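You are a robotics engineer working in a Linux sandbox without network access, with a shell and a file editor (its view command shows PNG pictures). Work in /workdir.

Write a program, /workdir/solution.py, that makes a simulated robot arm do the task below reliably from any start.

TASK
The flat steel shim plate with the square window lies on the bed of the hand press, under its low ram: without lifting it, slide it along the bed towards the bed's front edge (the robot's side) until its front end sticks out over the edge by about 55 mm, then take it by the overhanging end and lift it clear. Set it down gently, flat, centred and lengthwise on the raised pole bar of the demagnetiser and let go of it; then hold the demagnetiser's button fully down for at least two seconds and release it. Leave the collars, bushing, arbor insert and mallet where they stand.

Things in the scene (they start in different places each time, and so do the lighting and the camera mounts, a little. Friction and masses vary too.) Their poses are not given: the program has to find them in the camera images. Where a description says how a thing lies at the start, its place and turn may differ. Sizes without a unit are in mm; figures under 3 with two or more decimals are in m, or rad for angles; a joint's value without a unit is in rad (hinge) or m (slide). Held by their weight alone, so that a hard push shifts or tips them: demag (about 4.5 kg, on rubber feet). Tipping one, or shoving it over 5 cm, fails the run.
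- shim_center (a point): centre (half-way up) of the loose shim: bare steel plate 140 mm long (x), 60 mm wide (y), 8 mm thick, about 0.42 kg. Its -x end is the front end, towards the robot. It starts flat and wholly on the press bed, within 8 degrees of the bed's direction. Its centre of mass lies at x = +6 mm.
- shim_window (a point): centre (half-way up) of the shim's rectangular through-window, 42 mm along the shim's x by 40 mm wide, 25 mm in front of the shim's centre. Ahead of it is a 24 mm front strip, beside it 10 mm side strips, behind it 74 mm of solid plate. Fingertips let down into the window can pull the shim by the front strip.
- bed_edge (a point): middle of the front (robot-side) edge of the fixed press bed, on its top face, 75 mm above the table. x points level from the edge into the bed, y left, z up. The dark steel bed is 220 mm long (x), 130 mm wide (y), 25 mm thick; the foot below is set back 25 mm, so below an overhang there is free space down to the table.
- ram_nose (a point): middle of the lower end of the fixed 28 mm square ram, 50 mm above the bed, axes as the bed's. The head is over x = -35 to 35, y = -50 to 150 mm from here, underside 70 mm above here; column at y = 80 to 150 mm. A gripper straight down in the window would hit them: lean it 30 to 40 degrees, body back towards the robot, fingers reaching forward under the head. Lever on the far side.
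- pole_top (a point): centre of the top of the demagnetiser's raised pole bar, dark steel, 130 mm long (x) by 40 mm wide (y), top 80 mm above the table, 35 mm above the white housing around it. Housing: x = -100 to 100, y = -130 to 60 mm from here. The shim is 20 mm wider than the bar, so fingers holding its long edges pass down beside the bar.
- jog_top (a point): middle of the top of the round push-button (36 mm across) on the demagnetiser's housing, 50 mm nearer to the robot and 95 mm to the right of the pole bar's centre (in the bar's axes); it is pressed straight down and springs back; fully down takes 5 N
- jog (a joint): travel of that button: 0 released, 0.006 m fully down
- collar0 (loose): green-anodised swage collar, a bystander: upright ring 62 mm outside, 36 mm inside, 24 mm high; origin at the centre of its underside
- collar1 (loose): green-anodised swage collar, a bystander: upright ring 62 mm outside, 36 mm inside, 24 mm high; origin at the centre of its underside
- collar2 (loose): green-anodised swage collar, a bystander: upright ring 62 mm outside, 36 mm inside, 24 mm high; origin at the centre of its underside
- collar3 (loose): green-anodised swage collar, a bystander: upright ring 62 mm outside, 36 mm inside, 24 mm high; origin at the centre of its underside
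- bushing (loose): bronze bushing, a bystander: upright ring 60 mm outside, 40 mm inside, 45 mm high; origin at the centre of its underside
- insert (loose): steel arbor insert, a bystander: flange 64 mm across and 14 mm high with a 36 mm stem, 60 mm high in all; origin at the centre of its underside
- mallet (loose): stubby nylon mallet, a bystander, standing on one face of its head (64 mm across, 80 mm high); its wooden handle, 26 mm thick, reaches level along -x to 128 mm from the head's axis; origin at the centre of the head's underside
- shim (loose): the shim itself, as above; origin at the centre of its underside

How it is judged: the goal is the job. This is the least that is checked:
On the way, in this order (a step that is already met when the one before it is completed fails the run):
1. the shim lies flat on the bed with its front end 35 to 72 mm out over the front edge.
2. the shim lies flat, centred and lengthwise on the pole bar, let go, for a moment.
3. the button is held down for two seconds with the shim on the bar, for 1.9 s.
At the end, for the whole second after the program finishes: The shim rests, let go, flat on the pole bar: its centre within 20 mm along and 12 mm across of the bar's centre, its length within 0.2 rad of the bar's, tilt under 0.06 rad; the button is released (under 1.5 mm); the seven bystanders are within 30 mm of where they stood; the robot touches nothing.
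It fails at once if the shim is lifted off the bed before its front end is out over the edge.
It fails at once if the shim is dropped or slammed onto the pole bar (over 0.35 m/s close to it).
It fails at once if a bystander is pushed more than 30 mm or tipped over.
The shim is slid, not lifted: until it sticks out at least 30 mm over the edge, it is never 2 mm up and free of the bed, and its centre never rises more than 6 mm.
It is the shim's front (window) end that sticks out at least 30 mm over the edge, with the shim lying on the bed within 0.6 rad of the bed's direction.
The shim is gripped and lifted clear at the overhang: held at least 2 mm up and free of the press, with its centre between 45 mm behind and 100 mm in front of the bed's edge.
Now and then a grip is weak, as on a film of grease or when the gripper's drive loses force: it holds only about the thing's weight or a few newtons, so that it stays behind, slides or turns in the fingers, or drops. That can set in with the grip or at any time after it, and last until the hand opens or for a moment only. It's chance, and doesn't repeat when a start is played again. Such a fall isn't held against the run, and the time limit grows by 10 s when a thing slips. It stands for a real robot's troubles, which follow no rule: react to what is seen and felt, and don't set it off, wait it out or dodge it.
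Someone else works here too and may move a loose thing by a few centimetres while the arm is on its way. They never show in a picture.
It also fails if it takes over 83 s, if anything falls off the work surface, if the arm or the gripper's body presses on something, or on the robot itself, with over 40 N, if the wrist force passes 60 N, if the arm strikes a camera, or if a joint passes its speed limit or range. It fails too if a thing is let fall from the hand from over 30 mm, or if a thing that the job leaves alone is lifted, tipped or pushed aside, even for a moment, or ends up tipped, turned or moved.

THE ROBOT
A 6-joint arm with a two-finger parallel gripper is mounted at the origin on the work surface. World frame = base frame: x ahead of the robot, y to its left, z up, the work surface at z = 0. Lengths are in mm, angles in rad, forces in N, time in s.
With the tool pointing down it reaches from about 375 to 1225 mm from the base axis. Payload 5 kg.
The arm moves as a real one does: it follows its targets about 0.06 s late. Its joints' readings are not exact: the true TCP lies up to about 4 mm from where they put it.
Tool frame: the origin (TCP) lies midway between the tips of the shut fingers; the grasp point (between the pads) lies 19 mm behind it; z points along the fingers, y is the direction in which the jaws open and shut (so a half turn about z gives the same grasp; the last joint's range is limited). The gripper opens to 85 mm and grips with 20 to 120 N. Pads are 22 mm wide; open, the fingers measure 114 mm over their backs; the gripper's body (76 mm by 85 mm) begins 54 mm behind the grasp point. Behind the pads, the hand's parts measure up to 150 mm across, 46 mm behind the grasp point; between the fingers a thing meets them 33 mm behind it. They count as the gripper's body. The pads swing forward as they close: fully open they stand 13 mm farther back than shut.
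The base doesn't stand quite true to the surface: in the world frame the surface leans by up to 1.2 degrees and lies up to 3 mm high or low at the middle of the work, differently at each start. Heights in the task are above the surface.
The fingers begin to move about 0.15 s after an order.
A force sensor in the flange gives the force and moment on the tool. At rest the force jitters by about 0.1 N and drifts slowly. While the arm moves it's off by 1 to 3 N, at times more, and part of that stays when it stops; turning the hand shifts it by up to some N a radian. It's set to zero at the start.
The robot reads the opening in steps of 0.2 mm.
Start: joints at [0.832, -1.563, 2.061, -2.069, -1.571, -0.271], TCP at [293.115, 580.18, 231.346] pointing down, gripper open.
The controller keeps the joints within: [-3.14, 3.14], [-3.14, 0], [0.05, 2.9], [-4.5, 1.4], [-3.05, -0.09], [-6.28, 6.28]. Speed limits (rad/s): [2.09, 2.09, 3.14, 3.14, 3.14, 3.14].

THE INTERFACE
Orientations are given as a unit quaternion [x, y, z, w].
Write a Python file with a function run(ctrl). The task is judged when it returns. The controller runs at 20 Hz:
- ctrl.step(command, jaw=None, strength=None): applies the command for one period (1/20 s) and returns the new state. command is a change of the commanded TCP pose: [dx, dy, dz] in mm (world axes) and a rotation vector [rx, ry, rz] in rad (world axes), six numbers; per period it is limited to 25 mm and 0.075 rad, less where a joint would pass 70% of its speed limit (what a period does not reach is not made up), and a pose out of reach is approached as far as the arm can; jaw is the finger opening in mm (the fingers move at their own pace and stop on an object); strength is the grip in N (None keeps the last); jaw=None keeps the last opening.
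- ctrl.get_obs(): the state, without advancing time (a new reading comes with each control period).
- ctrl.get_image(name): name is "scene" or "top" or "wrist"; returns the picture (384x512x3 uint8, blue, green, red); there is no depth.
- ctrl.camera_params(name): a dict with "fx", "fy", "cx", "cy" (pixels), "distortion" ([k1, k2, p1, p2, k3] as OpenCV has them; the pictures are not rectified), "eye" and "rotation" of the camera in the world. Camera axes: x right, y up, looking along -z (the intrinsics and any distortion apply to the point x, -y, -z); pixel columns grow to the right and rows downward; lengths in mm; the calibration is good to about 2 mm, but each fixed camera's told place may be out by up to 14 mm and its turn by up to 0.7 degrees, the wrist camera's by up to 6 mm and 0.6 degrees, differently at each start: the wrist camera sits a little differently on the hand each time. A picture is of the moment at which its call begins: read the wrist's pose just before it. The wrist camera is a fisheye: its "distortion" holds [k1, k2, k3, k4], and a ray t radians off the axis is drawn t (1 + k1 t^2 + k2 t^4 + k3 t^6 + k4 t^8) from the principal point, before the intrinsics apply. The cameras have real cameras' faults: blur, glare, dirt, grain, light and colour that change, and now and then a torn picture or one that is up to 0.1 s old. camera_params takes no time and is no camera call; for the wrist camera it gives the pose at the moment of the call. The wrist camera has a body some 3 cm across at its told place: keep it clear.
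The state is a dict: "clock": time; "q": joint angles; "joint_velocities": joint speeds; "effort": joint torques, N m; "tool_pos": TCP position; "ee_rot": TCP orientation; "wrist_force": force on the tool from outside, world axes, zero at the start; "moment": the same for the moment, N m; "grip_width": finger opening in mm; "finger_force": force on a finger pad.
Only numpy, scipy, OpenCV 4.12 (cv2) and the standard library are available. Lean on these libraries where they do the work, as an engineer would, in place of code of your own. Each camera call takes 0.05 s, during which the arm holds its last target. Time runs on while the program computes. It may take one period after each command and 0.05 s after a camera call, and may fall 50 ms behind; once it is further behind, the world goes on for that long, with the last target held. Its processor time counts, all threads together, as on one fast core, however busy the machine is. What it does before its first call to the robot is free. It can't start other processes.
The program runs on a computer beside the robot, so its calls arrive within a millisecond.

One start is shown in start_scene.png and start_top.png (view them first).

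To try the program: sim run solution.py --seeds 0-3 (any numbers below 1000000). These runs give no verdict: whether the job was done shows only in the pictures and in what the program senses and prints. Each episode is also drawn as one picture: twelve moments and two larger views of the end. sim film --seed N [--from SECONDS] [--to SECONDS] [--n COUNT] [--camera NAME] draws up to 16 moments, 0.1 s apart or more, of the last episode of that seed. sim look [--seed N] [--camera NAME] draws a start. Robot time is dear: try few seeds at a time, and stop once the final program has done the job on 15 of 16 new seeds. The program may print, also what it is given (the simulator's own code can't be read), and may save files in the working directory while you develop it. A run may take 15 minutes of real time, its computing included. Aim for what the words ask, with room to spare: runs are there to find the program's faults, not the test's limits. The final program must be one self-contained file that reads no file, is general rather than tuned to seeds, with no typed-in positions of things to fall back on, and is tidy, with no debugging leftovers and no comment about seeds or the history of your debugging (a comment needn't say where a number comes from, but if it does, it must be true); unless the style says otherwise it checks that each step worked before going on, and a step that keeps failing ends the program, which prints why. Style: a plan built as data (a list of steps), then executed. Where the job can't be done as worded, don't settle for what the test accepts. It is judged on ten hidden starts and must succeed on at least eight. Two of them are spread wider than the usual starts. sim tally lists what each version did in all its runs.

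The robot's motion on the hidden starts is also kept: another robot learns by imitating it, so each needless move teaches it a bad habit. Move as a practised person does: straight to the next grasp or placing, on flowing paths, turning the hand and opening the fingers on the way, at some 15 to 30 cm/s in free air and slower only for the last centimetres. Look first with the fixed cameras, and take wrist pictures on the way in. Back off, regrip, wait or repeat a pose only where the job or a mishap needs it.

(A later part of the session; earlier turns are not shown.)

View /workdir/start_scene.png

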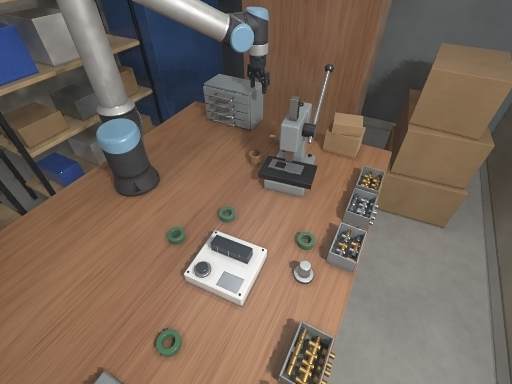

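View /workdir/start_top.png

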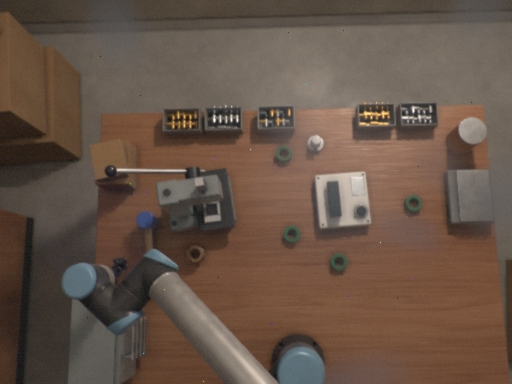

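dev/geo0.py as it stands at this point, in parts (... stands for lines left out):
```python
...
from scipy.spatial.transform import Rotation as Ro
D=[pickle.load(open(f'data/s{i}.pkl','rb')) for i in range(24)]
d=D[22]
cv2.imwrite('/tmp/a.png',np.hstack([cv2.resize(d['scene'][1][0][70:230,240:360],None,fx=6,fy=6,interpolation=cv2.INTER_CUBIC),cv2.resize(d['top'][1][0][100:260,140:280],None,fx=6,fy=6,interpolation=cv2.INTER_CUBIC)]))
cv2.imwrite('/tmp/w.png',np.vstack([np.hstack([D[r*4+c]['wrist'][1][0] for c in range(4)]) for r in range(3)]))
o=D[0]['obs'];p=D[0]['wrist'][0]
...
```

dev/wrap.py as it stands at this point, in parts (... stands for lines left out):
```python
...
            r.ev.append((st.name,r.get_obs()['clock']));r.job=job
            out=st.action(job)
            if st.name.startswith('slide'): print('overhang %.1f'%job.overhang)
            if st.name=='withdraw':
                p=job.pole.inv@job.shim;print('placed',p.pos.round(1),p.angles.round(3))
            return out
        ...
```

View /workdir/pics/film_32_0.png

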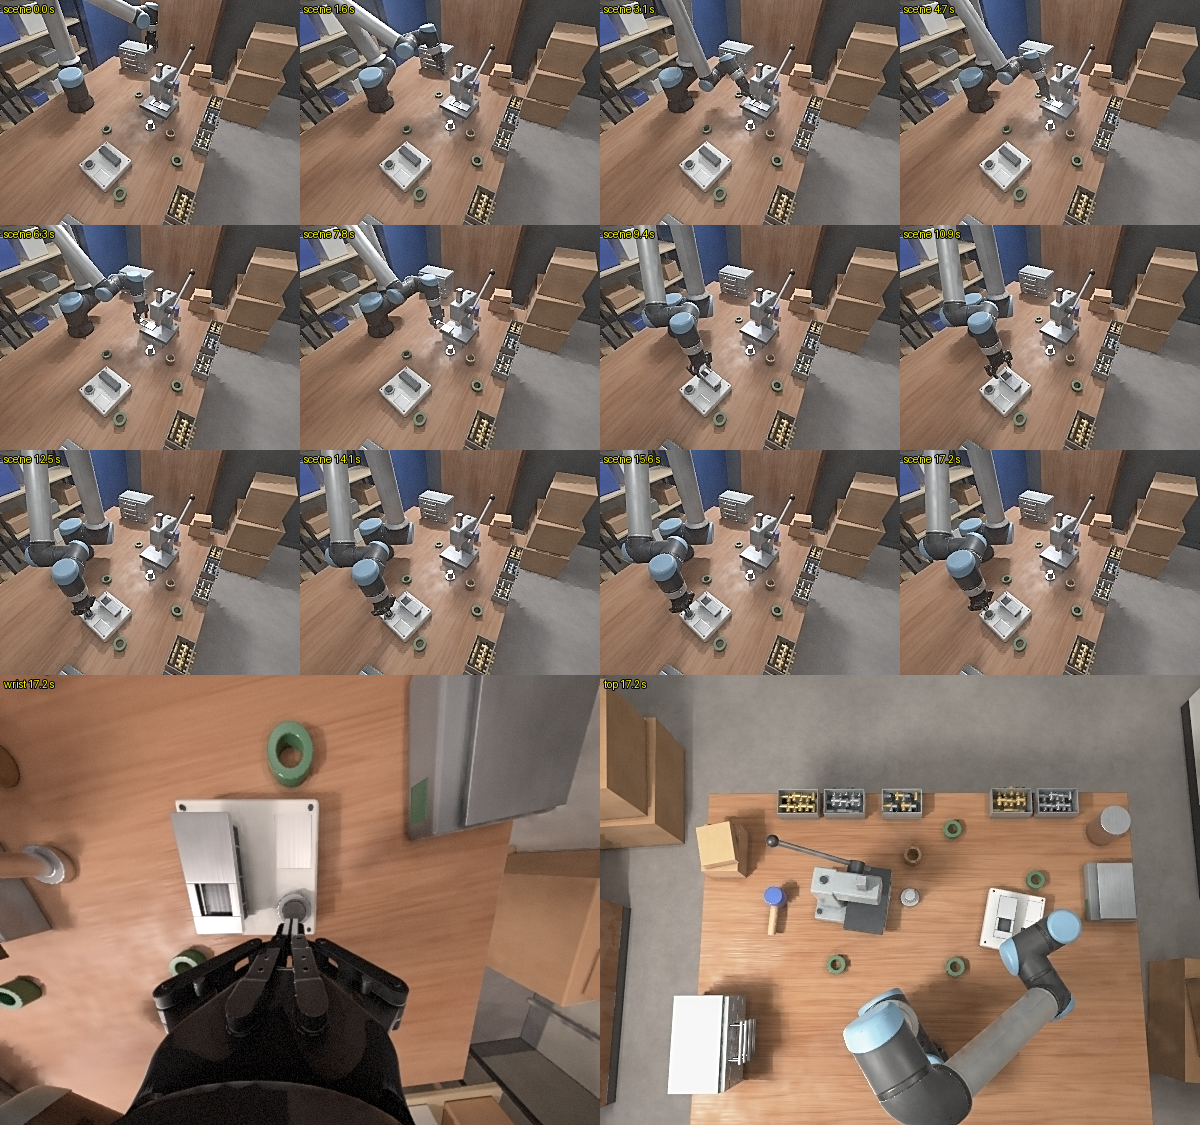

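```bash
cd /workdir; cat > dev/ov.py <<'E'
from off import *
import solution
T=[]
for a in sys.argv[1:]:
    s,k=a.split(':');k=int(k);d=pickle.load(open(f'/workdir/data/r{s}.pkl','rb'));p=d['pics'][k]
    v=View(Fake(p),p[0]);im=cv2.resize(p[3],None,fx=2,fy=2,interpolation=cv2.INTER_CUBIC)
    if p[0]=='wrist': v.obstacles=[(Arm(Fake(p)).tool,hand_boxes(p[2]['grip_width']))]
    b={}
    for f in d['fits']:
        if f[0]==k and f[4]>b.get(f[1],(0,0,0,0,-1))[4]: b[f[1]]=f
    for n,f in b.items():
        v.pose=Pose(f[5],f[6]);draw(im,v,getattr(solution,n),Pose(f[2],f[3]),(0,0,255) if n=='SHIM' else (0,255,0),2)
    cv2.putText(im,a+' t=%.2f'%p[2]['clock'],(5,25),0,.9,(0,255,255),2);T.append(im)
if len(T)%2: T.append(T[0]*0)
cv2.imwrite('/tmp/a.png',np.vstack([np.hstack(T[i:i+2]) for i in range(0,len(T),2)]))
E
python3 dev/ov.py 1:5 1:6 1:7 1:9; for s in 0 2 3; do python3 dev/lg.py $s 0 30 0 | grep pic; python3 dev/lg.py $s 11 14.5 | awk '{print}' | grep -E 'v  1[45] ' | tail -12 | cut -c1-70; done
```

View /tmp/a.png

```text
0.00 pic 0 wrist OPEN_PADS [ 292.77  576.55  232.17   63.64   -0.01 -179.99] 0.86
0.05 pic 1 top 
0.10 pic 2 scene 
2.05 pic 3 wrist PRESS [438.78 193.08  75.78  -9.14   0.24   0.22] 0.68 SHIM [560.97 184.6   83.88  -4.54   0.25   0.24] 0.81
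3.00 pic 4 wrist SHIM [561.32 184.85  84.31  -4.58   0.22   0.25] 0.91
3.85 pic 5 wrist SHIM [561.91 184.48  84.25  -4.56   0.23   0.24] 0.93
5.35 pic 6 wrist SHIM [453.94 198.49  85.21  -9.07   0.24   0.24] 0.91 PRESS [438.83 192.53  77.89  -8.7    0.31   0.25] 0.77
7.30 pic 7 wrist SHIM [453.47 198.42 107.15  -9.05   1.58   0.5 ] 0.89
9.10 pic 8 wrist SHIM [ 478.66 -214.39  114.61  -11.41    1.74    0.02] 0.71 DEMAG [ 485.47 -275.88   76.65  -12.4     0.13   -0.16] 0.73
9.45 pic 9 wrist SHIM [ 484.19 -273.58  107.29  -12.11    1.79    0.2 ] 0.79 DEMAG [ 485.36 -275.86   78.02  -11.74    0.36    0.41] 0.74
10.85 pic 10 wrist SHIM [ 485.31 -275.49   85.87  -11.6     0.93    0.62] 0.78 DEMAG [ 485.18 -276.52   78.3   -11.7     0.31    0.96] 0.80
15.85 pic 11 wrist SHIM [ 486.54 -276.2    88.21  -11.95    0.47    1.06] 0.79 DEMAG [ 486.45 -276.97   79.75  -11.71    0.31    1.24] 0.67
12.15 v  15 [ 416.82 -359.03   65.6 ] F[ 6.49 -6.7  -0.34] M[-0.2   0.
12.20 v  14 [ 416.85 -359.06   64.75] F[ 6.25 -6.69  0.3 ] M[-0.19  0.
12.25 v  15 [ 416.89 -359.12   64.13] F[ 5.58 -5.56  1.76] M[-0.03  0.
12.30 v  15 [ 416.9  -359.14   63.47] F[ 4.67 -5.03  1.74] M[ 0.1  -0.
12.35 v  15 [ 416.9  -359.14   62.78] F[ 5.09 -4.92  2.38] M[ 0.16 -0.
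12.40 v  15 [ 416.9  -359.14   62.07] F[ 4.2  -4.71  2.94] M[ 0.2  -0.
12.45 v  15 [ 416.9  -359.13   61.35] F[ 4.21 -4.74  3.54] M[ 0.26 -0.
12.50 v  15 [ 416.9  -359.13   60.63] F[ 4.97 -4.31  3.93] M[ 0.33 -0.
12.55 v  15 [ 416.91 -359.13   59.91] F[ 4.57 -4.12  4.51] M[ 0.38 -0.
12.60 v  15 [ 416.91 -359.13   59.19] F[ 4.98 -3.83  4.84] M[ 0.44 -0.
12.65 v  15 [ 416.91 -359.13   58.47] F[ 4.43 -3.67  5.21] M[ 0.5  -0.
12.70 v  15 [ 416.95 -359.22   57.85] F[ 0.06  1.1  20.59] M[ 1.71 -1.
0.00 pic 0 wrist OPEN_PADS [291.42 575.96 229.1   62.87  -0.01 179.99] 0.92
0.05 pic 1 top 
0.10 pic 2 scene 
2.13 pic 3 wrist PRESS [546.5  191.1   70.46  -6.8    0.21   0.17] 0.58 SHIM [661.79 184.72  79.05 -13.65   0.2    0.13] 0.84
3.03 pic 4 wrist SHIM [660.75 185.17  81.07 -13.8    0.22   0.17] 0.93
3.68 pic 5 wrist SHIM [661.06 185.28  80.59 -14.44   0.22   0.15] 0.88
5.08 pic 6 wrist SHIM [562.3  202.26  82.83  -7.22   0.15   0.18] 0.94 PRESS [543.03 192.    70.74  -7.02   0.12   0.03] 0.59
7.03 pic 7 wrist SHIM [560.2  202.52 104.59  -7.35   1.39   0.18] 0.91
8.63 pic 8 wrist SHIM [ 603.93 -160.06  114.4    -7.95    1.47   -0.23] 0.80 DEMAG [ 622.14 -231.95   75.41   -8.15   -0.2     0.43] 0.73
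8.98 pic 9 wrist SHIM [ 619.52 -225.98  106.58   -8.62    0.18    0.23] 0.58 DEMAG [ 622.41 -230.91   75.85   -8.13   -0.04    0.79] 0.86
10.38 pic 10 wrist SHIM [ 620.45 -230.8    83.92   -8.4     0.26    0.43] 0.74 DEMAG [ 622.55 -231.05   75.6    -8.17   -0.01    0.87] 0.89
15.43 pic 11 wrist SHIM [ 621.4  -230.45   83.84   -8.08   -0.01    0.55] 0.79 DEMAG [ 623.46 -230.86   74.88   -8.21   -0.11    0.84] 0.70
11.73 v  14 [ 559.48 -317.7    61.9 ] F[-1.62 -1.4   0.14] M[-0.01  0.
11.78 v  15 [ 559.55 -317.75   61.28] F[-1.36 -1.35  0.75] M[-0.01  0.
11.83 v  15 [ 559.58 -317.78   60.64] F[-1.4  -1.59  0.73] M[-0.02  0.
11.88 v  15 [ 559.6  -317.8    59.97] F[-2.21 -0.9   2.03] M[ 0.14 -0.
11.93 v  15 [ 559.61 -317.8    59.27] F[-2.21 -0.24  2.73] M[ 0.2  -0.
11.98 v  15 [ 559.61 -317.79   58.56] F[-2.68 -0.1   3.16] M[ 0.26 -0.
12.03 v  15 [ 559.62 -317.79   57.84] F[-2.36 -0.27  3.43] M[ 0.33 -0.
12.08 v  15 [ 559.62 -317.78   57.13] F[-2.77  0.21  3.69] M[ 0.38 -0.
12.13 v  15 [ 559.63 -317.78   56.41] F[-2.96  0.63  3.35] M[ 0.44 -0.
12.18 v  15 [ 559.63 -317.78   55.7 ] F[-2.94  0.95  4.32] M[ 0.51 -0.
12.23 v  15 [ 559.63 -317.78   54.98] F[-2.79  0.55  5.04] M[ 0.55 -0.
12.28 v  15 [ 559.64 -317.77   54.26] F[-4.31  1.52  9.69] M[ 0.74 -0.
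0.00 pic 0 wrist OPEN_PADS [ 292.94  580.56  232.82   63.35   -0.01 -180.  ] 0.93
0.05 pic 1 top 
0.10 pic 2 scene 
2.58 pic 3 wrist PRESS [480.96  86.16  68.27  -0.51  -0.14   0.31] 0.52 SHIM [583.    83.65  76.83  -3.35  -0.16   0.32] 0.79
3.48 pic 4 wrist SHIM [581.19  99.34  78.34  -3.84  -0.11   0.33] 0.63
4.23 pic 5 wrist SHIM [578.22  99.13  78.42  -3.35  -0.11   0.33] 0.73
5.53 pic 6 wrist SHIM [495.42 102.29  79.06  -0.77  -0.2    0.32] 0.90 PRESS [476.47  82.99  68.11  -0.25  -0.13   0.32] 0.25
7.48 pic 7 wrist SHIM [494.58 102.34  99.94  -0.85   0.34   0.31] 0.87
8.58 pic 8 wrist SHIM [ 508.64 -107.35  112.5    -0.48    0.69    0.64] 0.86 DEMAG [ 493.96 -130.19   75.36   -0.23    0.04   -0.39] 0.76
9.08 pic 9 wrist SHIM [ 496.97 -136.67  102.23   -0.27    0.86   -0.18] 0.73 DEMAG [ 493.49 -131.25   75.69    0.24   -0.13    0.34] 0.77
10.48 pic 10 wrist SHIM [ 493.15 -131.09   83.5     0.05   -0.82    0.16] 0.73 DEMAG [ 493.77 -131.55   75.37   -0.01   -0.54    0.61] 0.85
15.53 pic 11 wrist SHIM [ 494.12 -130.73   83.95    0.42   -0.52    0.7 ] 0.85 DEMAG [ 494.4  -131.33   77.43   -0.05   -0.59    0.48] 0.76
11.83 v  14 [ 443.77 -226.31   61.68] F[ 0.1  -1.99 -0.56] M[-0.03  0.
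11.88 v  15 [ 443.83 -226.36   61.04] F[ 0.67 -1.52  0.09] M[-0.03  0.
11.93 v  15 [ 443.86 -226.39   60.38] F[ 0.91 -1.38  0.73] M[ 0.02 -0.
11.98 v  15 [ 443.89 -226.41   59.71] F[ 0.34 -0.55  1.23] M[ 0.17 -0.
12.03 v  15 [ 443.9  -226.41   59.  ] F[-0.16 -0.86  1.74] M[ 0.22 -0.
12.08 v  15 [ 443.91 -226.42   58.29] F[-0.41 -0.49  2.35] M[ 0.29 -0.
12.13 v  15 [ 443.92 -226.42   57.57] F[ 0.03 -0.18  2.75] M[ 0.36 -0.
12.18 v  15 [ 443.93 -226.42   56.86] F[-0.6  -0.29  3.38] M[ 0.41 -0.
12.23 v  15 [ 443.94 -226.42   56.14] F[-0.57 -0.47  3.95] M[ 0.48 -0.
12.28 v  15 [ 443.96 -226.42   55.43] F[-0.31  0.11  4.24] M[ 0.54 -0.
12.33 v  15 [ 443.97 -226.43   54.71] F[-0.13  0.23  4.4 ] M[ 0.59 -0.
12.38 v  15 [ 444.   -226.46   54.03] F[-3.51  3.11 16.01] M[ 1.38 -1.
```

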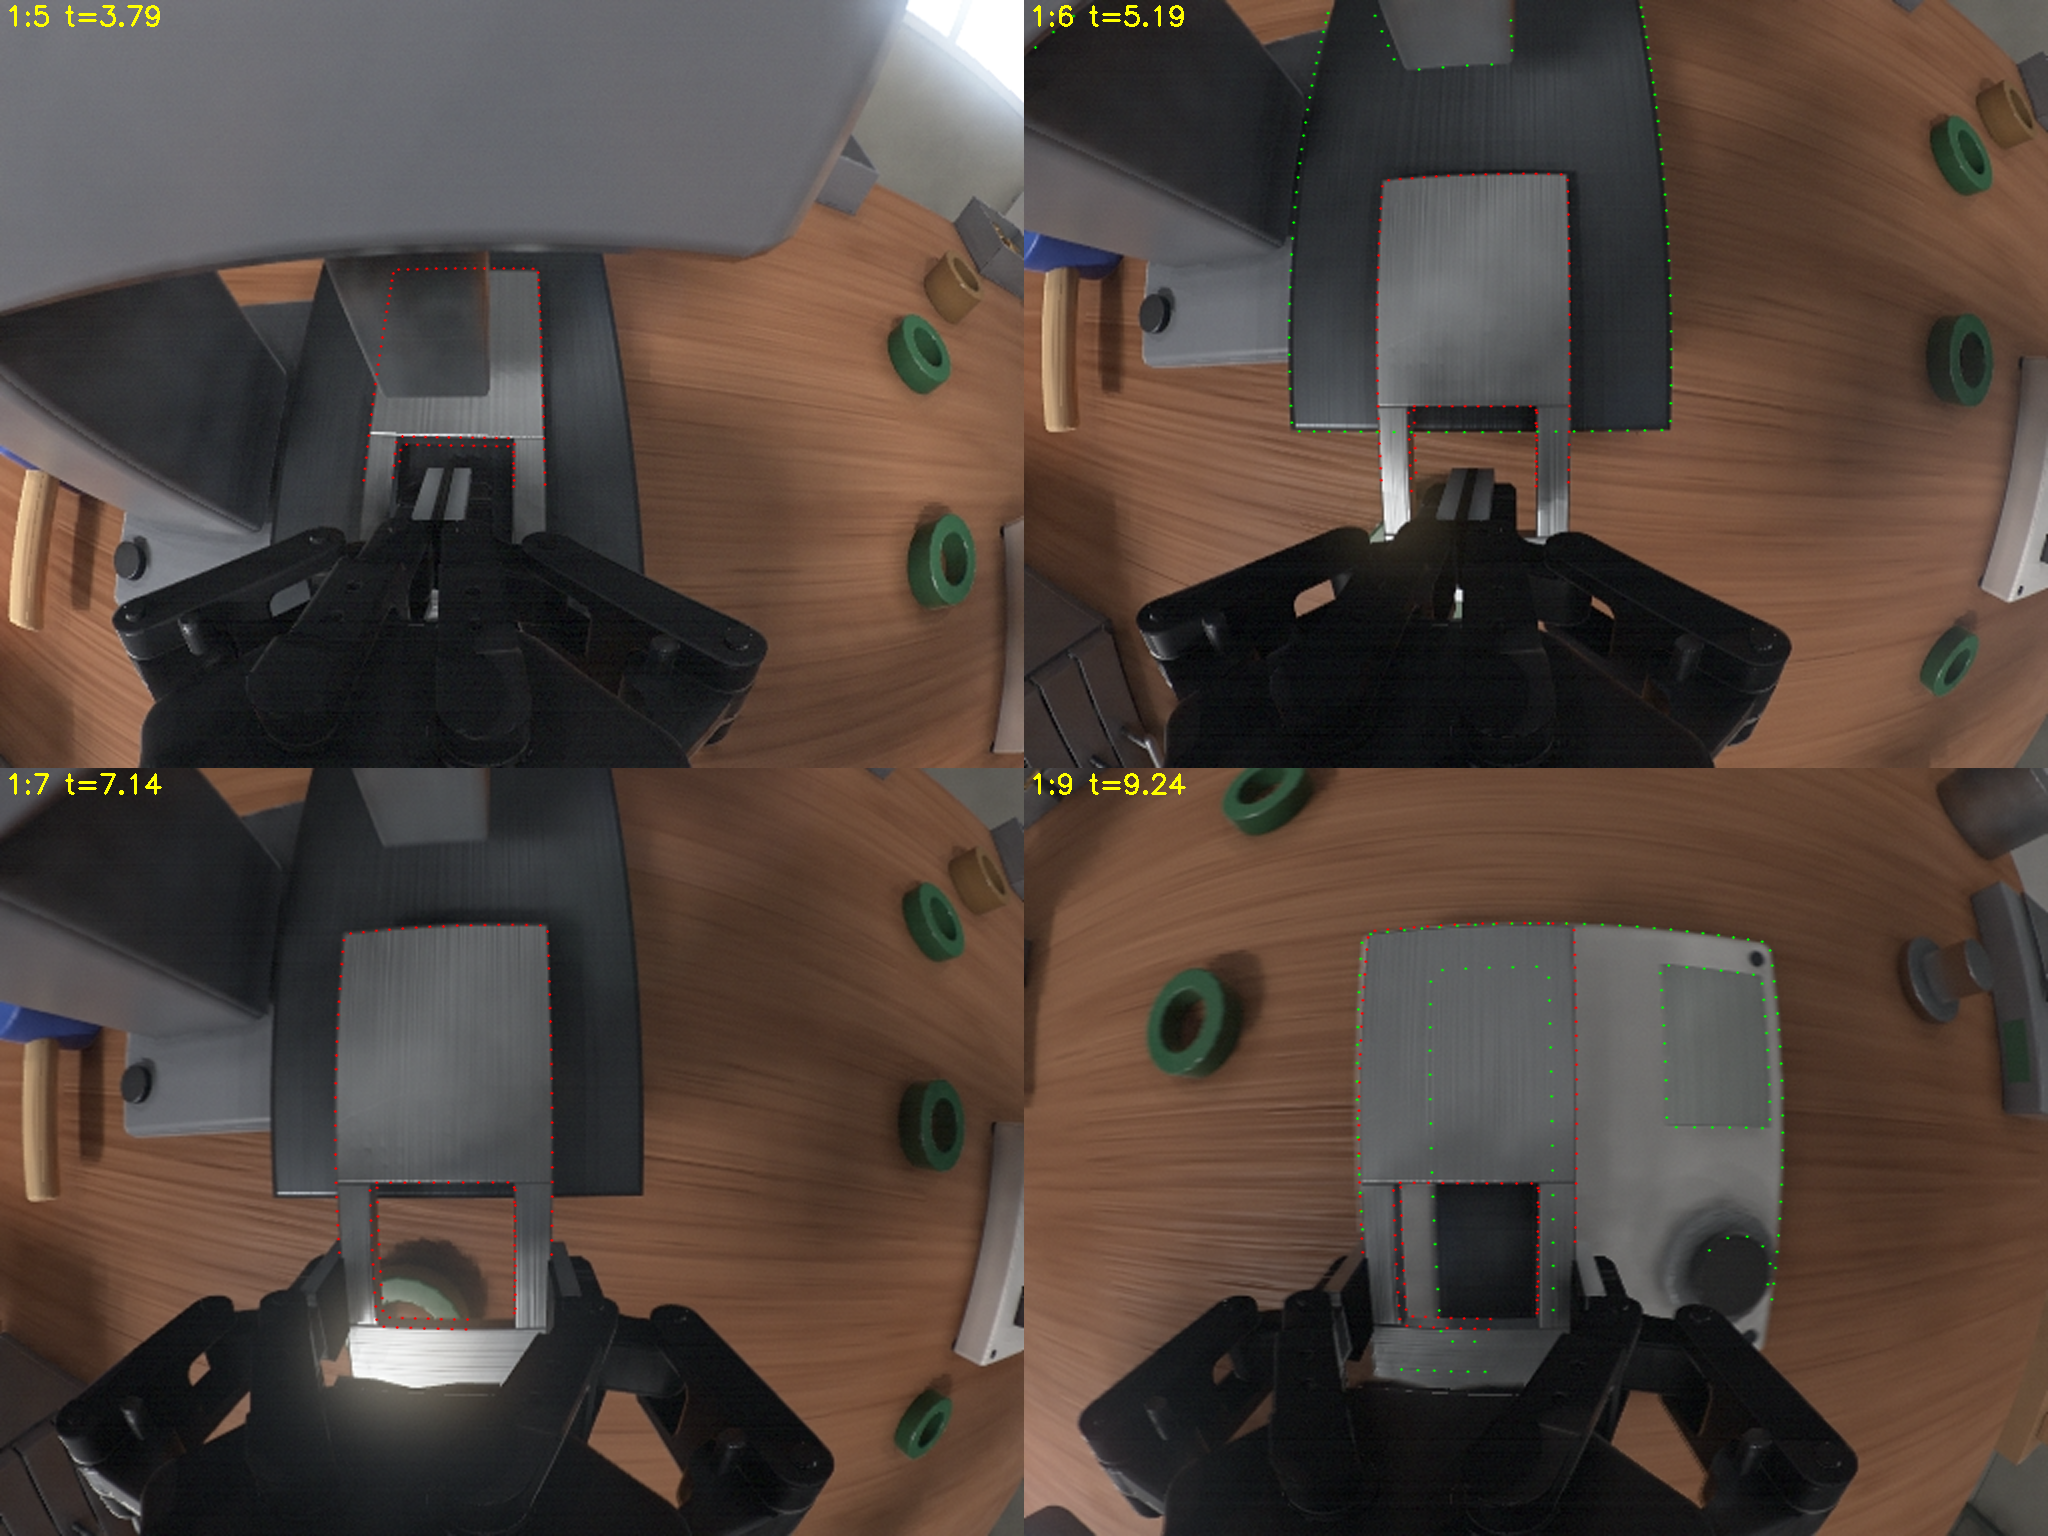

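```bash
cd /workdir; python3 - <<'E'
s=open('solution.py').read()
head=s[:s.index('# ---------------------------------------------------------------- motion')]
head=head.replace("BUTTON, BUTTON_TRAVEL = (-50, -95, -15), 6","POLE_END = 65\nBUTTON, BUTTON_TRAVEL = (-50, -95, -14), 6")
head=head.replace('''OPEN_PADS = Model(''','''SHIM_TOP = Model(rectangle(-70, 70, -30, 30, 0) + rectangle(-46, -4, -20, 20, 0), [], 6)
RING_RADIUS, RING_HEIGHTS = 31, (14, 24, 45)  # the insert's flange, a collar, the bushing
RING = Model(circle(0, 0, 0, RING_RADIUS), [], 5)
OPEN_PADS = Model(''')
head=head.replace('''    correction, support = max(candidates, key=lambda candidate: candidate[1])
    return correction if support > 0.5 and np.linalg.norm(correction.pos) < 11 else Pose()
''','''    return best_of(candidates)
''').replace('''    return max(found, key=lambda candidate: candidate[1])
''','''    return best_of(found)
''').replace('''def locate(view''','''def best_of(candidates):
    """Of several (pose, support) pairs, the best supported."""
    return max(candidates, key=lambda candidate: candidate[1])


def locate(view''').replace('''from where the open pads appear."""''','''from where the open pads appear,
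    and the support for it."""''')
tail='''# ---------------------------------------------------------------- motion

PERIOD = 0.05
CRUISE, CAREFUL, CREEP = 280, 110, 12
TURN_RATE = 0.9
FORCE_LIMIT = 35


class Arm:
    """Moves the hand along smooth strokes. Strokes that overlap in time add up, so corners
    are rounded and a corrected goal bends the path instead of starting a new one."""

    def __init__(self, ctrl):
        self.ctrl = ctrl
        self.states = [ctrl.get_obs()]
        self.sent = self.coordinates(self.tool)
        self.pending = np.zeros((0, 6))
        self.stride = 0.0
        self.jaw = self.strength = None
        self.watch = None  # called after each period of a move

    @staticmethod
    def coordinates(pose):
        return np.r_[pose.pos, (pose @ DOWN).angles]

    @property
    def tool(self):
        return tool_pose(self.states[-1])

    @property
    def goal(self):
        return Pose.at(*(self.sent + self.pending.sum(0))) @ DOWN

    @property
    def width(self):
        return self.states[-1]["grip_width"]

    def recent(self, key, periods):
        return np.array([state[key] for state in self.states[-periods:]])

    def force(self, periods=1):
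        return np.median(self.recent("wrist_force", periods), 0)

    def jaw_moment(self):
        """The moment about the jaws' axis, less the share of the hand's own acceleration."""
        _, before, middle, after = self.recent("tool_pos", 4)
        acceleration = (before - 2 * middle + after) / PERIOD ** 2 / 1000
        along, across = self.tool.rot.T[:2]
        return self.recent("moment", 2).mean(0) @ across + 0.3 * acceleration @ along

    def glide(self, pose, speed=CRUISE, ramp=8):
        """Start a stroke from the present goal to this pose; it speeds up over ramp periods."""
        change = self.coordinates(pose) - self.coordinates(self.goal)
        duration = max(np.linalg.norm(change[:3]) / speed, np.linalg.norm(change[3:]) / TURN_RATE)
        shares = np.convolve(np.ones(int(duration / PERIOD) + 1), np.hanning(ramp + 2)[1:-1])
        stroke = np.outer(shares / shares.sum(), change)
        self.pending = np.pad(self.pending, ((0, max(len(stroke) - len(self.pending), 0)), (0, 0)))
        self.pending[:len(stroke)] += stroke

    def tick(self, extra=(0, 0, 0)):
        """One control period: the next bit of the strokes, plus an extra shift."""
        change = np.r_[extra, 0, 0, 0] + self.pending[:1].sum(0)
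        before, after = (Rotation.from_euler("ZYX", c[3:]) for c in (self.sent, self.sent + change))
        self.sent, self.pending = self.sent + change, self.pending[1:]
        self.states.append(self.ctrl.step(np.r_[change[:3], (after * before.inv()).as_rotvec()],
                                          jaw=self.jaw, strength=self.strength))
        self.stride = max(np.linalg.norm(change[:3]), 0.7 * self.stride)
        if np.linalg.norm(self.sent[:3] - self.tool.pos) > 4 + 1.5 * self.stride:
            self.sent = self.coordinates(self.tool) + change  # the controller cut the move short

    def run(self, left=0, until=None):
        """Move until only left periods of the strokes remain. True if until() cut that short."""
        while len(self.pending) > left:
            self.tick()
            if np.linalg.norm(self.force()) > FORCE_LIMIT:
                self.stop(3 * self.force() / np.linalg.norm(self.force()))
                raise Mishap("the hand ran into something")
            if self.watch:
                self.watch()
            if until and until():
                return True
        return False

    def wait(self, seconds, until=None):
        """Let the strokes go on, or hold still, for this long or until the condition holds."""
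        for _ in range(round(seconds / PERIOD)):
            if until and until():
                break
            self.tick()

    def stop(self, give=(0, 0, 0)):
        """Stop at a contact: take back the part of the move that the arm has yet to make."""
        self.pending = self.pending[:0]
        self.tick(self.tool.pos + give - self.sent[:3])

    def brake(self):
        """Come to rest quickly but without a jolt."""
        self.pending = self.pending[:3] * np.array([[0.7], [0.4], [0.15]])[:len(self.pending)]
        self.wait(4 * PERIOD)

    def feel_down(self, depth, threshold=3):
        """Creep on below the present goal until the hand is pushed back. True if it was."""
        self.glide(self.goal.raised(-depth), CREEP, 3)
        touched = self.run(until=lambda: self.force()[2] - self.force(14)[2] > threshold)
        self.stop()
        return touched


# ---------------------------------------------------------------- what the robot knows

GOOD_FIT, SURE_FIT = 0.45, 0.65
RESTING = (3, 3, 2, 0.005, 0.005, 0.03)
STANDING = (5, 5, 5, 0.012, 0.012, 0.03)
TUMBLED = (5, 5, 6, 0.1, 0.1, 0.05)
PINCH = (0, 0, -20)  # where the pads hold the shim, in the tool frame
END_FOR_END = Pose.at(yaw=np.pi)


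class Job:
    """The arm and the latest poses of the press (bed), the demagnetiser (pole) and the shim.
    While the shim is held, grip is its pose in the tool frame."""

    def __init__(self, ctrl):
        self.ctrl, self.arm = ctrl, Arm(ctrl)
        self.mount = Pose()
        self.bed = self.pole = self.shim = self.grip = None
        self.load = 0.0  # the moment about the jaws' axis when the hold was last seen to be good

    def look(self):
        """A wrist picture; its tool attribute is the hand's pose at that moment."""
        state = self.ctrl.get_obs()
        view = View(self.ctrl, "wrist")
        view.tool = tool_pose(state)
        view.pose = view.tool @ self.mount @ view.tool.inv @ view.pose
        view.obstacles = [(view.tool, hand_boxes(state["grip_width"]))]
        return view

    def see(self, *finders):
        """Apply the finders to one wrist picture, and to further ones if that was spoilt."""
        for looks_left in (2, 1, 0):
            view = self.look()
            try:
                for finder in finders:
                    finder(view)
                return
            except Mishap:
                if not looks_left:
                    raise
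                self.arm.tick()

    def find_bed(self, view):
        bed, support = locate(view, PRESS, [self.bed.raised(z) for z in (-6, 0, 6)], (48, 48), 0.11,
                              STANDING, 3)
        require(support > 0.4, "the press is not recognised in the wrist picture")
        self.bed = bed

    def track_bed(self, view):
        """Correct the press's pose from close by, if enough of it shows."""
        view = view.behind(self.shim, SHIM)
        bed, support = best_of(locate(view, PRESS, [self.bed], reach, turn, STANDING)
                               for reach, turn in (((0, 0), 0), ((20, 24), 0.04)))
        if support > GOOD_FIT:
            self.bed = bed

    def find_shim_on_bed(self, view):
        """Look for the shim where it is expected, or failing that anywhere on the bed."""
        view = view.behind(self.bed, PRESS)
        found = (None, 0)
        if self.shim:
            seen = self.bed.inv @ self.shim
            guess = self.bed @ Pose.at(*seen.pos[:2], SHIM_THICKNESS, seen.angles[0])
            found = locate(view, SHIM, [guess], (18, 18), 0.15, RESTING, 1.5)
        if found[1] < SURE_FIT:
            middle = self.bed @ Pose((80, 0, SHIM_THICKNESS))
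            found = best_of([found, locate(view, SHIM, [middle], (90, 50), 0.45, RESTING)])
        require(found[1] > GOOD_FIT, "the shim is not to be seen on the bed")
        self.shim = found[0]

    def find_pole(self, view):
        view = view.behind(view.tool @ self.grip if self.grip else self.shim, SHIM)
        found = locate(view, DEMAG, [self.pole], (70, 70), 0.25, STANDING, 3)
        if found[1] < SURE_FIT:
            found = best_of([found, locate(view, DEMAG, [self.pole.raised(z) for z in (-7, 7)], (70, 70),
                                           0.25, STANDING, 3)])
        require(found[1] > 0.4, "the demagnetiser is not recognised in the wrist picture")
        self.pole = found[0]

    def check_on_pole(self, view):
        """See that the shim lies flat, centred and lengthwise on the bar."""
        guess = self.pole @ Pose((0, 0, SHIM_THICKNESS))
        shim, support = locate(view, SHIM, [guess, guess @ END_FOR_END], (30, 24), 0.3,
                               (3, 3, 3, 0.02, 0.02, 0.03))
        require(support > GOOD_FIT, "the shim is not to be seen on the bar")
        self.shim = shim
        self.find_pole(view)
        require(self.on_pole, "the shim does not lie centred on the bar")

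    def check_hold(self, view):
        """See that the shim still sits in the fingers as it did."""
        require(self.holding, "the shim has dropped out of the fingers")
        shim = refine(view, SHIM, view.tool @ self.grip, (2, 2, 2, 0.02, 0.03, 0.02))
        slip = self.grip.inv @ view.tool.inv @ shim
        require(view.support(SHIM, shim)[0] > GOOD_FIT and np.linalg.norm(slip.pos) < 7
                and abs(slip.angles[1]) < 0.075, "the shim has slipped in the fingers")

    def feel_hold(self):
        """Watch the opening and the load while carrying; take a look if the load changes."""
        require(self.holding, "the shim has dropped out of the fingers")
        if abs(self.arm.jaw_moment() - self.load) > 0.14:
            self.check_hold(self.look())
            self.load = self.arm.jaw_moment()

    def find_shim_in_hand(self, view):
        """Measure how the shim has turned and slid between the pads."""
        pinch = Pose(PINCH)
        guesses = [view.tool @ pinch @ Pose.at(pitch=turn) @ pinch.inv @ self.grip
                   for turn in np.arange(-1.7, 1.75, 0.1)]
        shim, support = locate(view, SHIM, guesses, (30, 0), 0, (4, 1, 5, 0.01, 0.06, 0.01), 1.5)
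        require(support > GOOD_FIT, "the shim is not to be seen in the fingers")
        self.shim, self.grip = shim, view.tool.inv @ shim

    def find_tumbled_shim(self, view, guess):
        """The shim's pose near a guess, flat or leaning on something, and its support."""
        view = view.behind(self.bed, PRESS).behind(self.pole, DEMAG)
        found = locate(view, SHIM, [guess], (20, 20), 0.15, TUMBLED)
        if found[1] < 0.75:
            level = Pose.at(*guess.pos, guess.angles[0])
            guesses = [level @ Pose.at(pitch=pitch, roll=roll)
                       for pitch in (-0.5, -0.25, 0, 0.25, 0.5) for roll in (-0.35, 0, 0.35)]
            found = best_of([found, locate(view, SHIM, guesses, (24, 24), 0.15, TUMBLED)])
        return found

    def table_at(self, point):
        """A level frame on the table below the point; its height is judged from the nearer machine."""
        frame, height = min((self.bed, BED_HEIGHT), (self.pole, POLE_HEIGHT),
                            key=lambda pair: np.linalg.norm(pair[0].pos - point))
        return Pose(frame((*frame.inv(point)[:2], -height)))

    @property
    def holding(self):
        return self.grip is not None and self.arm.width > SHIM_WIDTH - 6

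    @property
    def overhang(self):
        return -self.bed.inv(self.shim((-SHIM_END, 0, 0)))[0]

    @property
    def on_bed(self):
        lying = self.bed.inv @ self.shim
        return ((np.abs(lying.pos - (100, 0, SHIM_THICKNESS)) < (110, 60, 7)).all()
                and (np.abs(lying.angles) < (0.6, 0.1, 0.1)).all())

    @property
    def on_pole(self):
        lying = self.pole.inv @ self.shim
        return ((np.abs(lying.pos - (0, 0, SHIM_THICKNESS)) < (12, 7, 6)).all()
                and (np.abs(np.sin(lying.angles)) < (0.1, 0.06, 0.06)).all())


# ---------------------------------------------------------------- at the press

OVERHANG, OVERHANG_RANGE = 55, (45, 69)
GRIP_LEAN = 0.17
CAMERA_X, CAMERA_Z, CAMERA_ROOM = 65.5, -142.6, 30  # the wrist camera on the tool; its berth
HEEL = (-PAD_HALF_WIDTH, 0, 0)  # the shut fingers' lowest corner when they lean
JAW_CLEAR, FIRM, LOOSE = 78, 110, 20
CARRY_HEIGHT = 28


def lean_under_head(x):
    """The least lean that keeps the wrist camera off the press's head, the TCP being at x."""
    leans = np.arange(GRIP_LEAN, 1.0, 0.01)
    clear = x + CAMERA_X * np.cos(leans) + CAMERA_Z * np.sin(leans) < HEAD_FRONT - CAMERA_ROOM
    require(clear.any(), "the window is too far under the press's head")
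    return leans[clear.argmax()]


def pose_in_window(job):
    """The tool pose with the fingertips in the window, down at the level of the bed."""
    x, y, z = job.bed.inv(job.shim((WINDOW_FRONT + 14, 0, -SHIM_THICKNESS)))
    return job.bed @ hand(x, y, z, lean_under_head(x + 8)) @ Pose(HEEL).inv


def survey(job):
    for _ in range(3):
        mount, support = mount_correction(View(job.ctrl, "wrist"), job.arm.tool)
        if support > SURE_FIT and np.linalg.norm(mount.pos) < 11:
            job.mount = mount
            break
    views = [View(job.ctrl, name) for name in ("top", "scene")]
    job.bed, support = locate_on_table(views, PRESS_FAR, BED_HEIGHT)
    require(support > 0.35, "the fixed cameras do not show the press")
    job.pole, support = locate_on_table(views, DEMAG, POLE_HEIGHT)
    require(support > 0.35, "the fixed cameras do not show the demagnetiser")


def approach_press(job):
    arm = job.arm
    arm.jaw = 0
    arm.glide(job.bed @ hand(-35, 0, 85, 0.45), ramp=10)
    arm.run(left=3)
    job.see(job.find_bed, job.find_shim_on_bed)
    return "grip the overhang" if job.overhang > OVERHANG_RANGE[0] else None


def hook_window(job):
    arm = job.arm
    arm.glide(pose_in_window(job) @ Pose((0, 0, -32)), 200)
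    arm.run(left=2)
    job.see(job.find_shim_on_bed, job.track_bed)
    arm.glide(pose_in_window(job).raised(3), CAREFUL, 7)
    if job.bed.inv(arm.goal(HEEL))[0] > 5:
        arm.run(left=3)
        require(arm.feel_down(10), "the fingertips do not find the bed")
        arm.glide(arm.goal.raised(3), CAREFUL, 2)
    arm.run()
    job.see(job.find_shim_on_bed)
    x, y, z = job.shim.inv(arm.goal(HEEL))
    require(WINDOW_FRONT < x < WINDOW_BACK and abs(y) < WINDOW_SIDE - 7 and z < -1,
            "the fingertips are not down in the window")


def slide_out(job):
    """Pull on the window's front wall, the hand coming upright as it leaves the head."""
    arm = job.arm
    _, y, z = job.bed.inv(arm.goal(HEEL))
    wall = SHIM_END + WINDOW_FRONT - OVERHANG
    arm.glide(job.bed @ hand(wall + 1, y, z, GRIP_LEAN) @ Pose(HEEL).inv, CAREFUL)
    free = arm.force()[2]
    while arm.run(until=lambda: arm.force()[2] - free > 8):
        arm.tick((0, 0, 0.5))  # the fingertips rub on the bed
    job.shim = job.bed @ Pose((SHIM_END - OVERHANG, y, SHIM_THICKNESS))
    job.see(job.find_shim_on_bed, job.track_bed)
    if 30 < job.overhang < OVERHANG - 6:
        arm.glide(Pose(job.bed.rot[:, 0] * (job.overhang - OVERHANG)) @ arm.goal, CAREFUL, 6)
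        arm.run()
        job.see(job.find_shim_on_bed, job.track_bed)
    require(job.overhang > OVERHANG_RANGE[0], f"the shim sticks out by only {job.overhang:.0f} mm")


def pose_at_overhang(job, height):
    """The tool pose with the pads astride the overhanging end, clear of the bed's edge."""
    return job.shim @ hand(job.overhang - SHIM_END - 22, 0, height, GRIP_LEAN) @ Pose(PINCH).inv


def close_on_shim(job):
    """Close the fingers on the shim's long edges, which centres it between them."""
    arm = job.arm
    arm.jaw, arm.strength = 0, FIRM
    arm.wait(0.8, until=lambda: arm.states[-1]["finger_force"] > 0.6 * FIRM or arm.width < SHIM_WIDTH - 6)
    if abs(arm.width - SHIM_WIDTH) > 6:
        raise Mishap("the fingers have not closed on the shim's edges")
    job.grip = arm.tool.inv @ job.shim
    job.grip.pos[1] = 0


def grip_overhang(job):
    arm = job.arm
    require(job.overhang < OVERHANG_RANGE[1], f"the shim sticks out too far, by {job.overhang:.0f} mm")
    arm.jaw = JAW_CLEAR
    arm.glide(pose_at_overhang(job, 28), 150)
    arm.run(left=1)
    job.see(job.find_shim_on_bed)
    arm.wait(1, until=lambda: arm.width > SHIM_WIDTH - 22 or arm.jaw == arm.width)
    arm.glide(pose_at_overhang(job, -SHIM_THICKNESS / 2), CAREFUL)
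    free = arm.force(4)[2]
    if arm.run(left=2, until=lambda: arm.force()[2] - free > 8):
        arm.stop((0, 0, 2))
        raise Mishap("a finger has landed on something")
    close_on_shim(job)


def lift_clear(job):
    arm = job.arm
    arm.glide(arm.goal.raised(CARRY_HEIGHT), CAREFUL, 7)
    arm.run(left=3)
    job.see(job.check_hold)


# ---------------------------------------------------------------- at the demagnetiser

LEAN_RANGE = (-0.2, 0.45)
# Button force against downward travel per period: slow before the stop, settle at 12 N.
PRESS_LAW = ((2, 4, 6.5, 8, 12, 32), (0.75, 0.35, 0.25, 0.07, 0, -0.4))
HOLD_TIME = 2.4


def shim_on_pole(job, slope=0.0):
    """The held shim's pose on the bar, or sloping up from where it rests on the bar's end."""
    end = np.copysign(POLE_END, slope)
    way_round = END_FOR_END if job.grip.rot[1, 1] > 0 else Pose()
    return (job.pole @ Pose.at(end, pitch=slope)
            @ Pose((8 * np.sin(slope) - end, 0, SHIM_THICKNESS)) @ way_round)


def level_lean(job):
    """The lean at which the hand would hold the shim level."""
    fingers = (job.pole.inv @ shim_on_pole(job) @ job.grip.inv).rot[:, 2]
    return np.arctan2(fingers[0], -fingers[2])


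def held_slope(job):
    """What leaning the hand cannot make up for, after the shim has turned in the fingers."""
    return level_lean(job) - np.clip(level_lean(job), *LEAN_RANGE)


def over_pole(job, height):
    """The tool pose that holds the shim at this height above its place on the bar."""
    slope = held_slope(job)
    return (shim_on_pole(job, slope) @ job.grip.inv).raised(height * (1 + abs(np.sin(slope))))


def carry(job):
    arm = job.arm
    job.load, arm.watch = arm.jaw_moment(), job.feel_hold
    climb = over_pole(job, CARRY_HEIGHT).pos[2] - arm.goal.pos[2]
    if climb > 22:
        arm.glide(arm.goal.raised(climb), 150)
        arm.run(left=3)
    start, end = job.bed.inv(arm.goal.pos), job.bed.inv(over_pole(job, CARRY_HEIGHT).pos)
    beside = -110  # keep in front of the press's head until the hand has passed it
    if start[1] > beside > end[1]:
        via = start + (end - start) * (start[1] - beside) / (start[1] - end[1])
        via[0] = min(via[0], 5)
        arm.glide(Pose(job.bed(via), arm.goal.rot), ramp=10)
        arm.run(left=9)
    arm.glide(over_pole(job, CARRY_HEIGHT), ramp=10)
    arm.run(left=6)
    job.see(job.find_pole, job.check_hold)
    arm.glide(over_pole(job, 16), 200)
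    arm.run(left=2)
    job.see(job.find_pole, job.check_hold)


def set_down(job):
    arm = job.arm
    slope, turned = held_slope(job), abs(level_lean(job) - GRIP_LEAN) > 0.07
    arm.watch = lambda: require(job.holding, "the shim has dropped out of the fingers")
    arm.glide(over_pole(job, 5 if turned else 3), 60, 6)
    arm.run(left=3)
    if turned:  # let the shim pivot in an eased grip until it lies flat
        arm.strength = LOOSE
        pinch = job.grip.inv(PINCH)
        for share in np.linspace(1, 0, int(abs(slope) / 0.1) + 1)[1:]:
            pivot = shim_on_pole(job, share * slope)(pinch) + (0, 0, 4)
            arm.glide(Pose(pivot - arm.goal(PINCH)) @ arm.goal, 60, 4)
            arm.run(left=3)
    require(arm.feel_down(14, 6 if turned else 3), "the shim does not meet the bar")
    job.shim = shim_on_pole(job)


def let_go(job):
    arm = job.arm
    arm.jaw, job.grip = JAW_CLEAR, None
    arm.wait(1, until=lambda: arm.width > SHIM_WIDTH + 3)
    arm.glide(arm.goal.raised(40), 150, 7)
    arm.run(left=3)
    job.see(job.check_on_pole)


def hold_button(job):
    arm = job.arm
    x, y, top = BUTTON
    arm.jaw = 0
    arm.glide(job.pole @ hand(x, y, 28), 200)
    arm.run(left=6)
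    arm.glide(job.pole @ hand(x, y, top + 4), CAREFUL)
    arm.run(left=2)
    free, held = arm.force(7)[2], 0
    for _ in range(round((HOLD_TIME + 3) / PERIOD)):
        push = arm.force()[2] - free
        sunk = top - job.pole.inv(arm.tool.pos)[2]
        require(sunk < BUTTON_TRAVEL + 7, "the fingertips have missed the button")
        held = held + PERIOD if push > 8 and sunk > BUTTON_TRAVEL - 4.5 else 0
        if held > HOLD_TIME:
            return
        arm.tick((0, 0, -np.interp(push, *PRESS_LAW)))
    raise Mishap("the button does not go fully down")


def release_button(job):
    arm = job.arm
    arm.glide(arm.goal.raised(45), 150)
    arm.run()
    job.see(job.check_on_pole)


# ---------------------------------------------------------------- after a mishap

def back_off(job):
    """Draw the fingers back along their length, away from the press."""
    job.arm.glide(job.arm.goal @ Pose((0, 0, -35)), CAREFUL)
    job.arm.run(left=5)
    job.grip = None


def rise(job):
    job.arm.glide(job.pole @ hand(*job.pole.inv(job.arm.goal.pos)[:2], 30), CAREFUL)
    job.arm.run()
    job.see(job.check_on_pole)


def save_shim(job):
    """Decide what to do with a shim that has slipped but may still be between the fingers."""
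    arm = job.arm
    arm.wait(0.2)
    if not job.holding:
        return "find the shim"
    job.see(job.find_shim_in_hand)
    if job.on_pole:
        return "let go"
    x, y, z = job.bed.inv(job.shim((SHIM_END, 0, 0)))
    if x > 30 and abs(y) < 45 and z > 0 and job.bed.inv(arm.tool.pos)[0] < 0:
        return "put it back"
    return "carry"


def put_back(job):
    """Lay the shim back on the bed by the hand's end, to take a fresh grip."""
    arm = job.arm
    arm.strength = LOOSE
    pinch = job.grip.inv(PINCH)
    arm.glide(arm.goal.raised(SHIM_THICKNESS + pinch[2] + 4 - job.bed.inv(arm.goal(PINCH))[2]), 60)
    arm.run(left=3)
    arm.feel_down(8, 6)


def find_shim(job):
    """Open the hand, draw it up and look for the shim on the table and on both machines."""
    arm = job.arm
    arm.jaw, job.grip = JAW_CLEAR, None
    arm.wait(1, until=lambda: arm.width > SHIM_WIDTH + 3 or arm.width < SHIM_WIDTH - 10)
    table = job.table_at(arm.tool.pos)
    arm.glide(Pose.at(*table((0, 0, 150)), arm.sent[3]) @ hand(0, 0, 0, GRIP_LEAN), 150)
    arm.run()
    found = (None, 0)
    for camera, reach in (("wrist", 200), ("scene", 300), ("top", 300)):
        view = job.look() if camera == "wrist" else View(job.ctrl, camera)
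        for height in (BED_HEIGHT + 10, SHIM_THICKNESS, POLE_HEIGHT - HOUSING_DEPTH + SHIM_THICKNESS, 28):
            guess = Search(table.raised(height), (reach, reach), np.pi, 3, 0.07).best(view, SHIM_TOP)
            found = best_of([found, job.find_tumbled_shim(view, guess)])
            if found[1] > 0.75:
                break
        if found[1] > 0.6:
            break
    require(found[1] > GOOD_FIT, "the shim is not to be found")
    job.shim = found[0]
    if job.on_bed:
        return "grip the overhang" if job.overhang > OVERHANG_RANGE[0] else "approach the press"
    return "hold the button" if job.on_pole else "pick it up"


def bystanders(job, view):
    """Places on the table near the shim where a round thing stands."""
    places = []
    for height in RING_HEIGHTS:
        search = Search(job.table_at(job.shim.pos).raised(height), (150, 150), 0, 3, 1)
        scores = search.scores(view, RING)
        places += [search.pose(i).pos for i in np.argwhere((scores > 0.5) & (scores == maximum_filter(scores, 9)))]
    return np.reshape(places, (-1, 3))


def room_for_hand(job, tool, rings):
    """The open hand's least distance from the machines and the bystanders."""
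    parts = tool([(x, s * y, z) for s in (1, -1) for x in (-15, 15) for y, z in ((50, -12), (56, -45), (75, -65))]
                 + [(CAMERA_X + 15, 10, CAMERA_Z), (0, 45, -220), (0, -45, -220), (45, 0, -220), (-45, 0, -220)])
    gaps = [np.linalg.norm(np.maximum(np.maximum(box[:, 0] - points, points - box[:, 1]), 0), axis=1).min()
            for points, model in ((job.bed.inv(parts), PRESS), (job.pole.inv(parts), DEMAG))
            for box in model.boxes if box[2, 1] > points[:, 2].min() + 12]
    for ring in rings:
        low = parts[parts[:, 2] < ring[2] + 25]
        gaps.extend(np.linalg.norm(low[:, :2] - ring[:2], axis=1) - RING_RADIUS)
    return min(gaps, default=np.inf)


def pose_astride(job, station):
    """The tool pose with the open fingertips at the shim's underside, this far along it."""
    along = job.shim.rot[:, 0] @ job.pole.rot[:, 0] > 0
    return job.shim @ Pose.at(station, 0, 0, 0 if along else np.pi) @ hand(0, 0, -SHIM_THICKNESS - pad_setback(JAW_CLEAR))


def pick_up(job):
    """Take the shim by its long edges from wherever it lies, as near its middle as there is room."""
    arm = job.arm
    above = pose_astride(job, SHIM_BALANCE).pos
    above[2] = job.table_at(above).pos[2] + 110
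    above = Pose.at(*above, (pose_astride(job, 0) @ DOWN).angles[0]) @ hand(-20, 0, 0)
    require(room_for_hand(job, above, []) > 0, "the shim lies too close to the press")
    arm.glide(above)
    arm.run()
    view = job.look()
    job.shim, support = job.find_tumbled_shim(view, job.shim)
    require(support > GOOD_FIT, "the shim is not where it seemed to be")
    rings = bystanders(job, view)
    grasps = [pose_astride(job, SHIM_BALANCE + shift) for shift in (0, -15, 15, -30, 30, -45, 45, -60)]
    grasp = max(grasps, key=lambda tool: min(room_for_hand(job, tool, rings), 10))
    require(room_for_hand(job, grasp, rings) > -3, "there is no room for the fingers beside the shim")
    arm.glide(grasp @ Pose((0, 0, -45)), 150)
    arm.run(left=6)
    arm.glide(grasp @ Pose((0, 0, -12)), 60)
    arm.run(left=4)
    swing = pad_setback(JAW_CLEAR) - pad_setback(SHIM_WIDTH - 3)
    if arm.feel_down(17):  # leave room for the pads to swing forward as they close
        arm.glide(arm.goal.raised(swing + 0.5), CAREFUL, 4)
        arm.run()
    close_on_shim(job)
    lift_clear(job)


# ---------------------------------------------------------------- the plan

# A step's action raises Mishap if its check fails; the run then goes on at on_mishap. Otherwise
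# it goes on at the step the action names, if it names one, or else at the next in the list.
Step = namedtuple("Step", "name action on_mishap then", defaults=[None])

PLAN = [
    Step("survey", survey, "survey"),
    Step("approach the press", approach_press, "approach the press"),
    Step("hook the window", hook_window, "back off"),
    Step("slide the shim out", slide_out, "back off"),
    Step("grip the overhang", grip_overhang, "find the shim"),
    Step("lift clear", lift_clear, "save the shim"),
    Step("carry", carry, "save the shim"),
    Step("set down", set_down, "save the shim"),
    Step("let go", let_go, "find the shim"),
    Step("hold the button", hold_button, "rise"),
    Step("release the button", release_button, "find the shim", then="done"),
    # Only after a mishap:
    Step("back off", back_off, "back off", then="approach the press"),
    Step("rise", rise, "find the shim", then="hold the button"),
    Step("save the shim", save_shim, "save the shim"),
    Step("put it back", put_back, "find the shim"),
    Step("find the shim", find_shim, "find the shim"),
    Step("pick it up", pick_up, "find the shim", then="carry"),
]
TRIES = 4


def run(ctrl):
    job, failures = Job(ctrl), Counter()
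    names = [step.name for step in PLAN]
    name = names[0]
    while name != "done":
        index = names.index(name)
        step = PLAN[index]
        job.arm.watch = None
        try:
            name = step.action(job) or step.then or names[index + 1]
        except Mishap as mishap:
            job.arm.brake()
            failures[step.name] += 1
            if failures[step.name] == TRIES:
                print(f"Giving up: '{step.name}' failed {TRIES} times, last because {mishap}.")
                return
            print(f"'{step.name}' failed because {mishap}; going on with '{step.on_mishap}'.")
            name = step.on_mishap
    print("Done: the shim lies on the pole bar and the button has been held and released.")
'''
head=head.replace('''def pad_setback''','''def tool_pose(state):
    return Pose(state["tool_pos"], Rotation.from_quat(state["ee_rot"]).as_matrix())


def pad_setback''').replace('''    def project(self, points):''','''    def behind(self, pose, model):
        """The same view, knowing that this thing hides what lies behind it."""
        view = copy(self)
        view.obstacles = self.obstacles + [(pose, model.boxes)]
        return view

    def project(self, points):''').replace("from collections import Counter, namedtuple\n","from collections import Counter, namedtuple\nfrom copy import copy\n")
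open('solution.py','w').write(head+tail.replace(" or arm.jaw == arm.width",""))
s=open('dev/wrap.py').read().replace("st.name=='withdraw'","st.name=='release the button'");open('dev/wrap.py','w').write(s)
E
sim run dev/wrap.py --seeds 4-9 | python3 dev/ren.py r | grep -v -e data/cap -e drawn
```

```text
seed 4: ran (18.47 s, 0.47 s of it while the program computed)
  peaks (forces smoothed over 0.04 s; joint_speed as a share of its limit): {'wrist_N': 30.94, 'joint_speed': 0.32}
  printed:
    overhang 52.3
    'set down' failed because the hand ran into something; going on with 'save the shim'.
    placed [1.9 0.9 8. ] [-0.005  0.008 -0.009]
    Done: the shim lies on the pole bar and the button has been held and released.
seed 5: ran (17.32 s, 0.22 s of it while the program computed)
  peaks (forces smoothed over 0.04 s; joint_speed as a share of its limit): {'wrist_N': 18.57, 'joint_speed': 0.32}
  printed:
    overhang 55.7
    placed [0.6 0.8 6.1] [-0.002 -0.008 -0.006]
    Done: the shim lies on the pole bar and the button has been held and released.
seed 6: ran (20.9 s, 0.2 s of it while the program computed)
  peaks (forces smoothed over 0.04 s; joint_speed as a share of its limit): {'wrist_N': 17.58, 'joint_speed': 0.59}
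  printed:
    overhang 53.3
    'hold the button' failed because the fingertips have missed the button; going on with 'rise'.
    placed [-0.2  0.3  8.9] [-0.004 -0.003 -0.015]
    Done: the shim lies on the pole bar and the button has been held and released.
seed 7: ran (21.14 s, 0.29 s of it while the program computed)
  peaks (forces smoothed over 0.04 s; joint_speed as a share of its limit): {'wrist_N': 17.15, 'joint_speed': 0.31}
  printed:
    overhang 54.2
    'hold the button' failed because the fingertips have missed the button; going on with 'rise'.
    placed [0.5 1.4 7.7] [-0.001  0.007 -0.014]
    Done: the shim lies on the pole bar and the button has been held and released.
seed 8: ran (18.36 s, 0.26 s of it while the program computed)
  peaks (forces smoothed over 0.04 s; joint_speed as a share of its limit): {'wrist_N': 19.29, 'joint_speed': 0.45}; upsets: ['demag was moved 16 mm at 9.4 s']
  printed:
    overhang 53.6
    placed [-0.3 -0.2  8.5] [ 0.    -0.002 -0.013]
    Done: the shim lies on the pole bar and the button has been held and released.
seed 9: ran (18.63 s, 0.18 s of it while the program computed)
  peaks (forces smoothed over 0.04 s; joint_speed as a share of its limit): {'wrist_N': 19.12, 'joint_speed': 0.43}; upsets: ['demag was moved 22 mm at 9.2 s']
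  printed:
    overhang 54.4
    placed [ 0.3 -0.6  8.4] [-0.004 -0.002 -0.004]
    Done: the shim lies on the pole bar and the button has been held and released.
6 run
```

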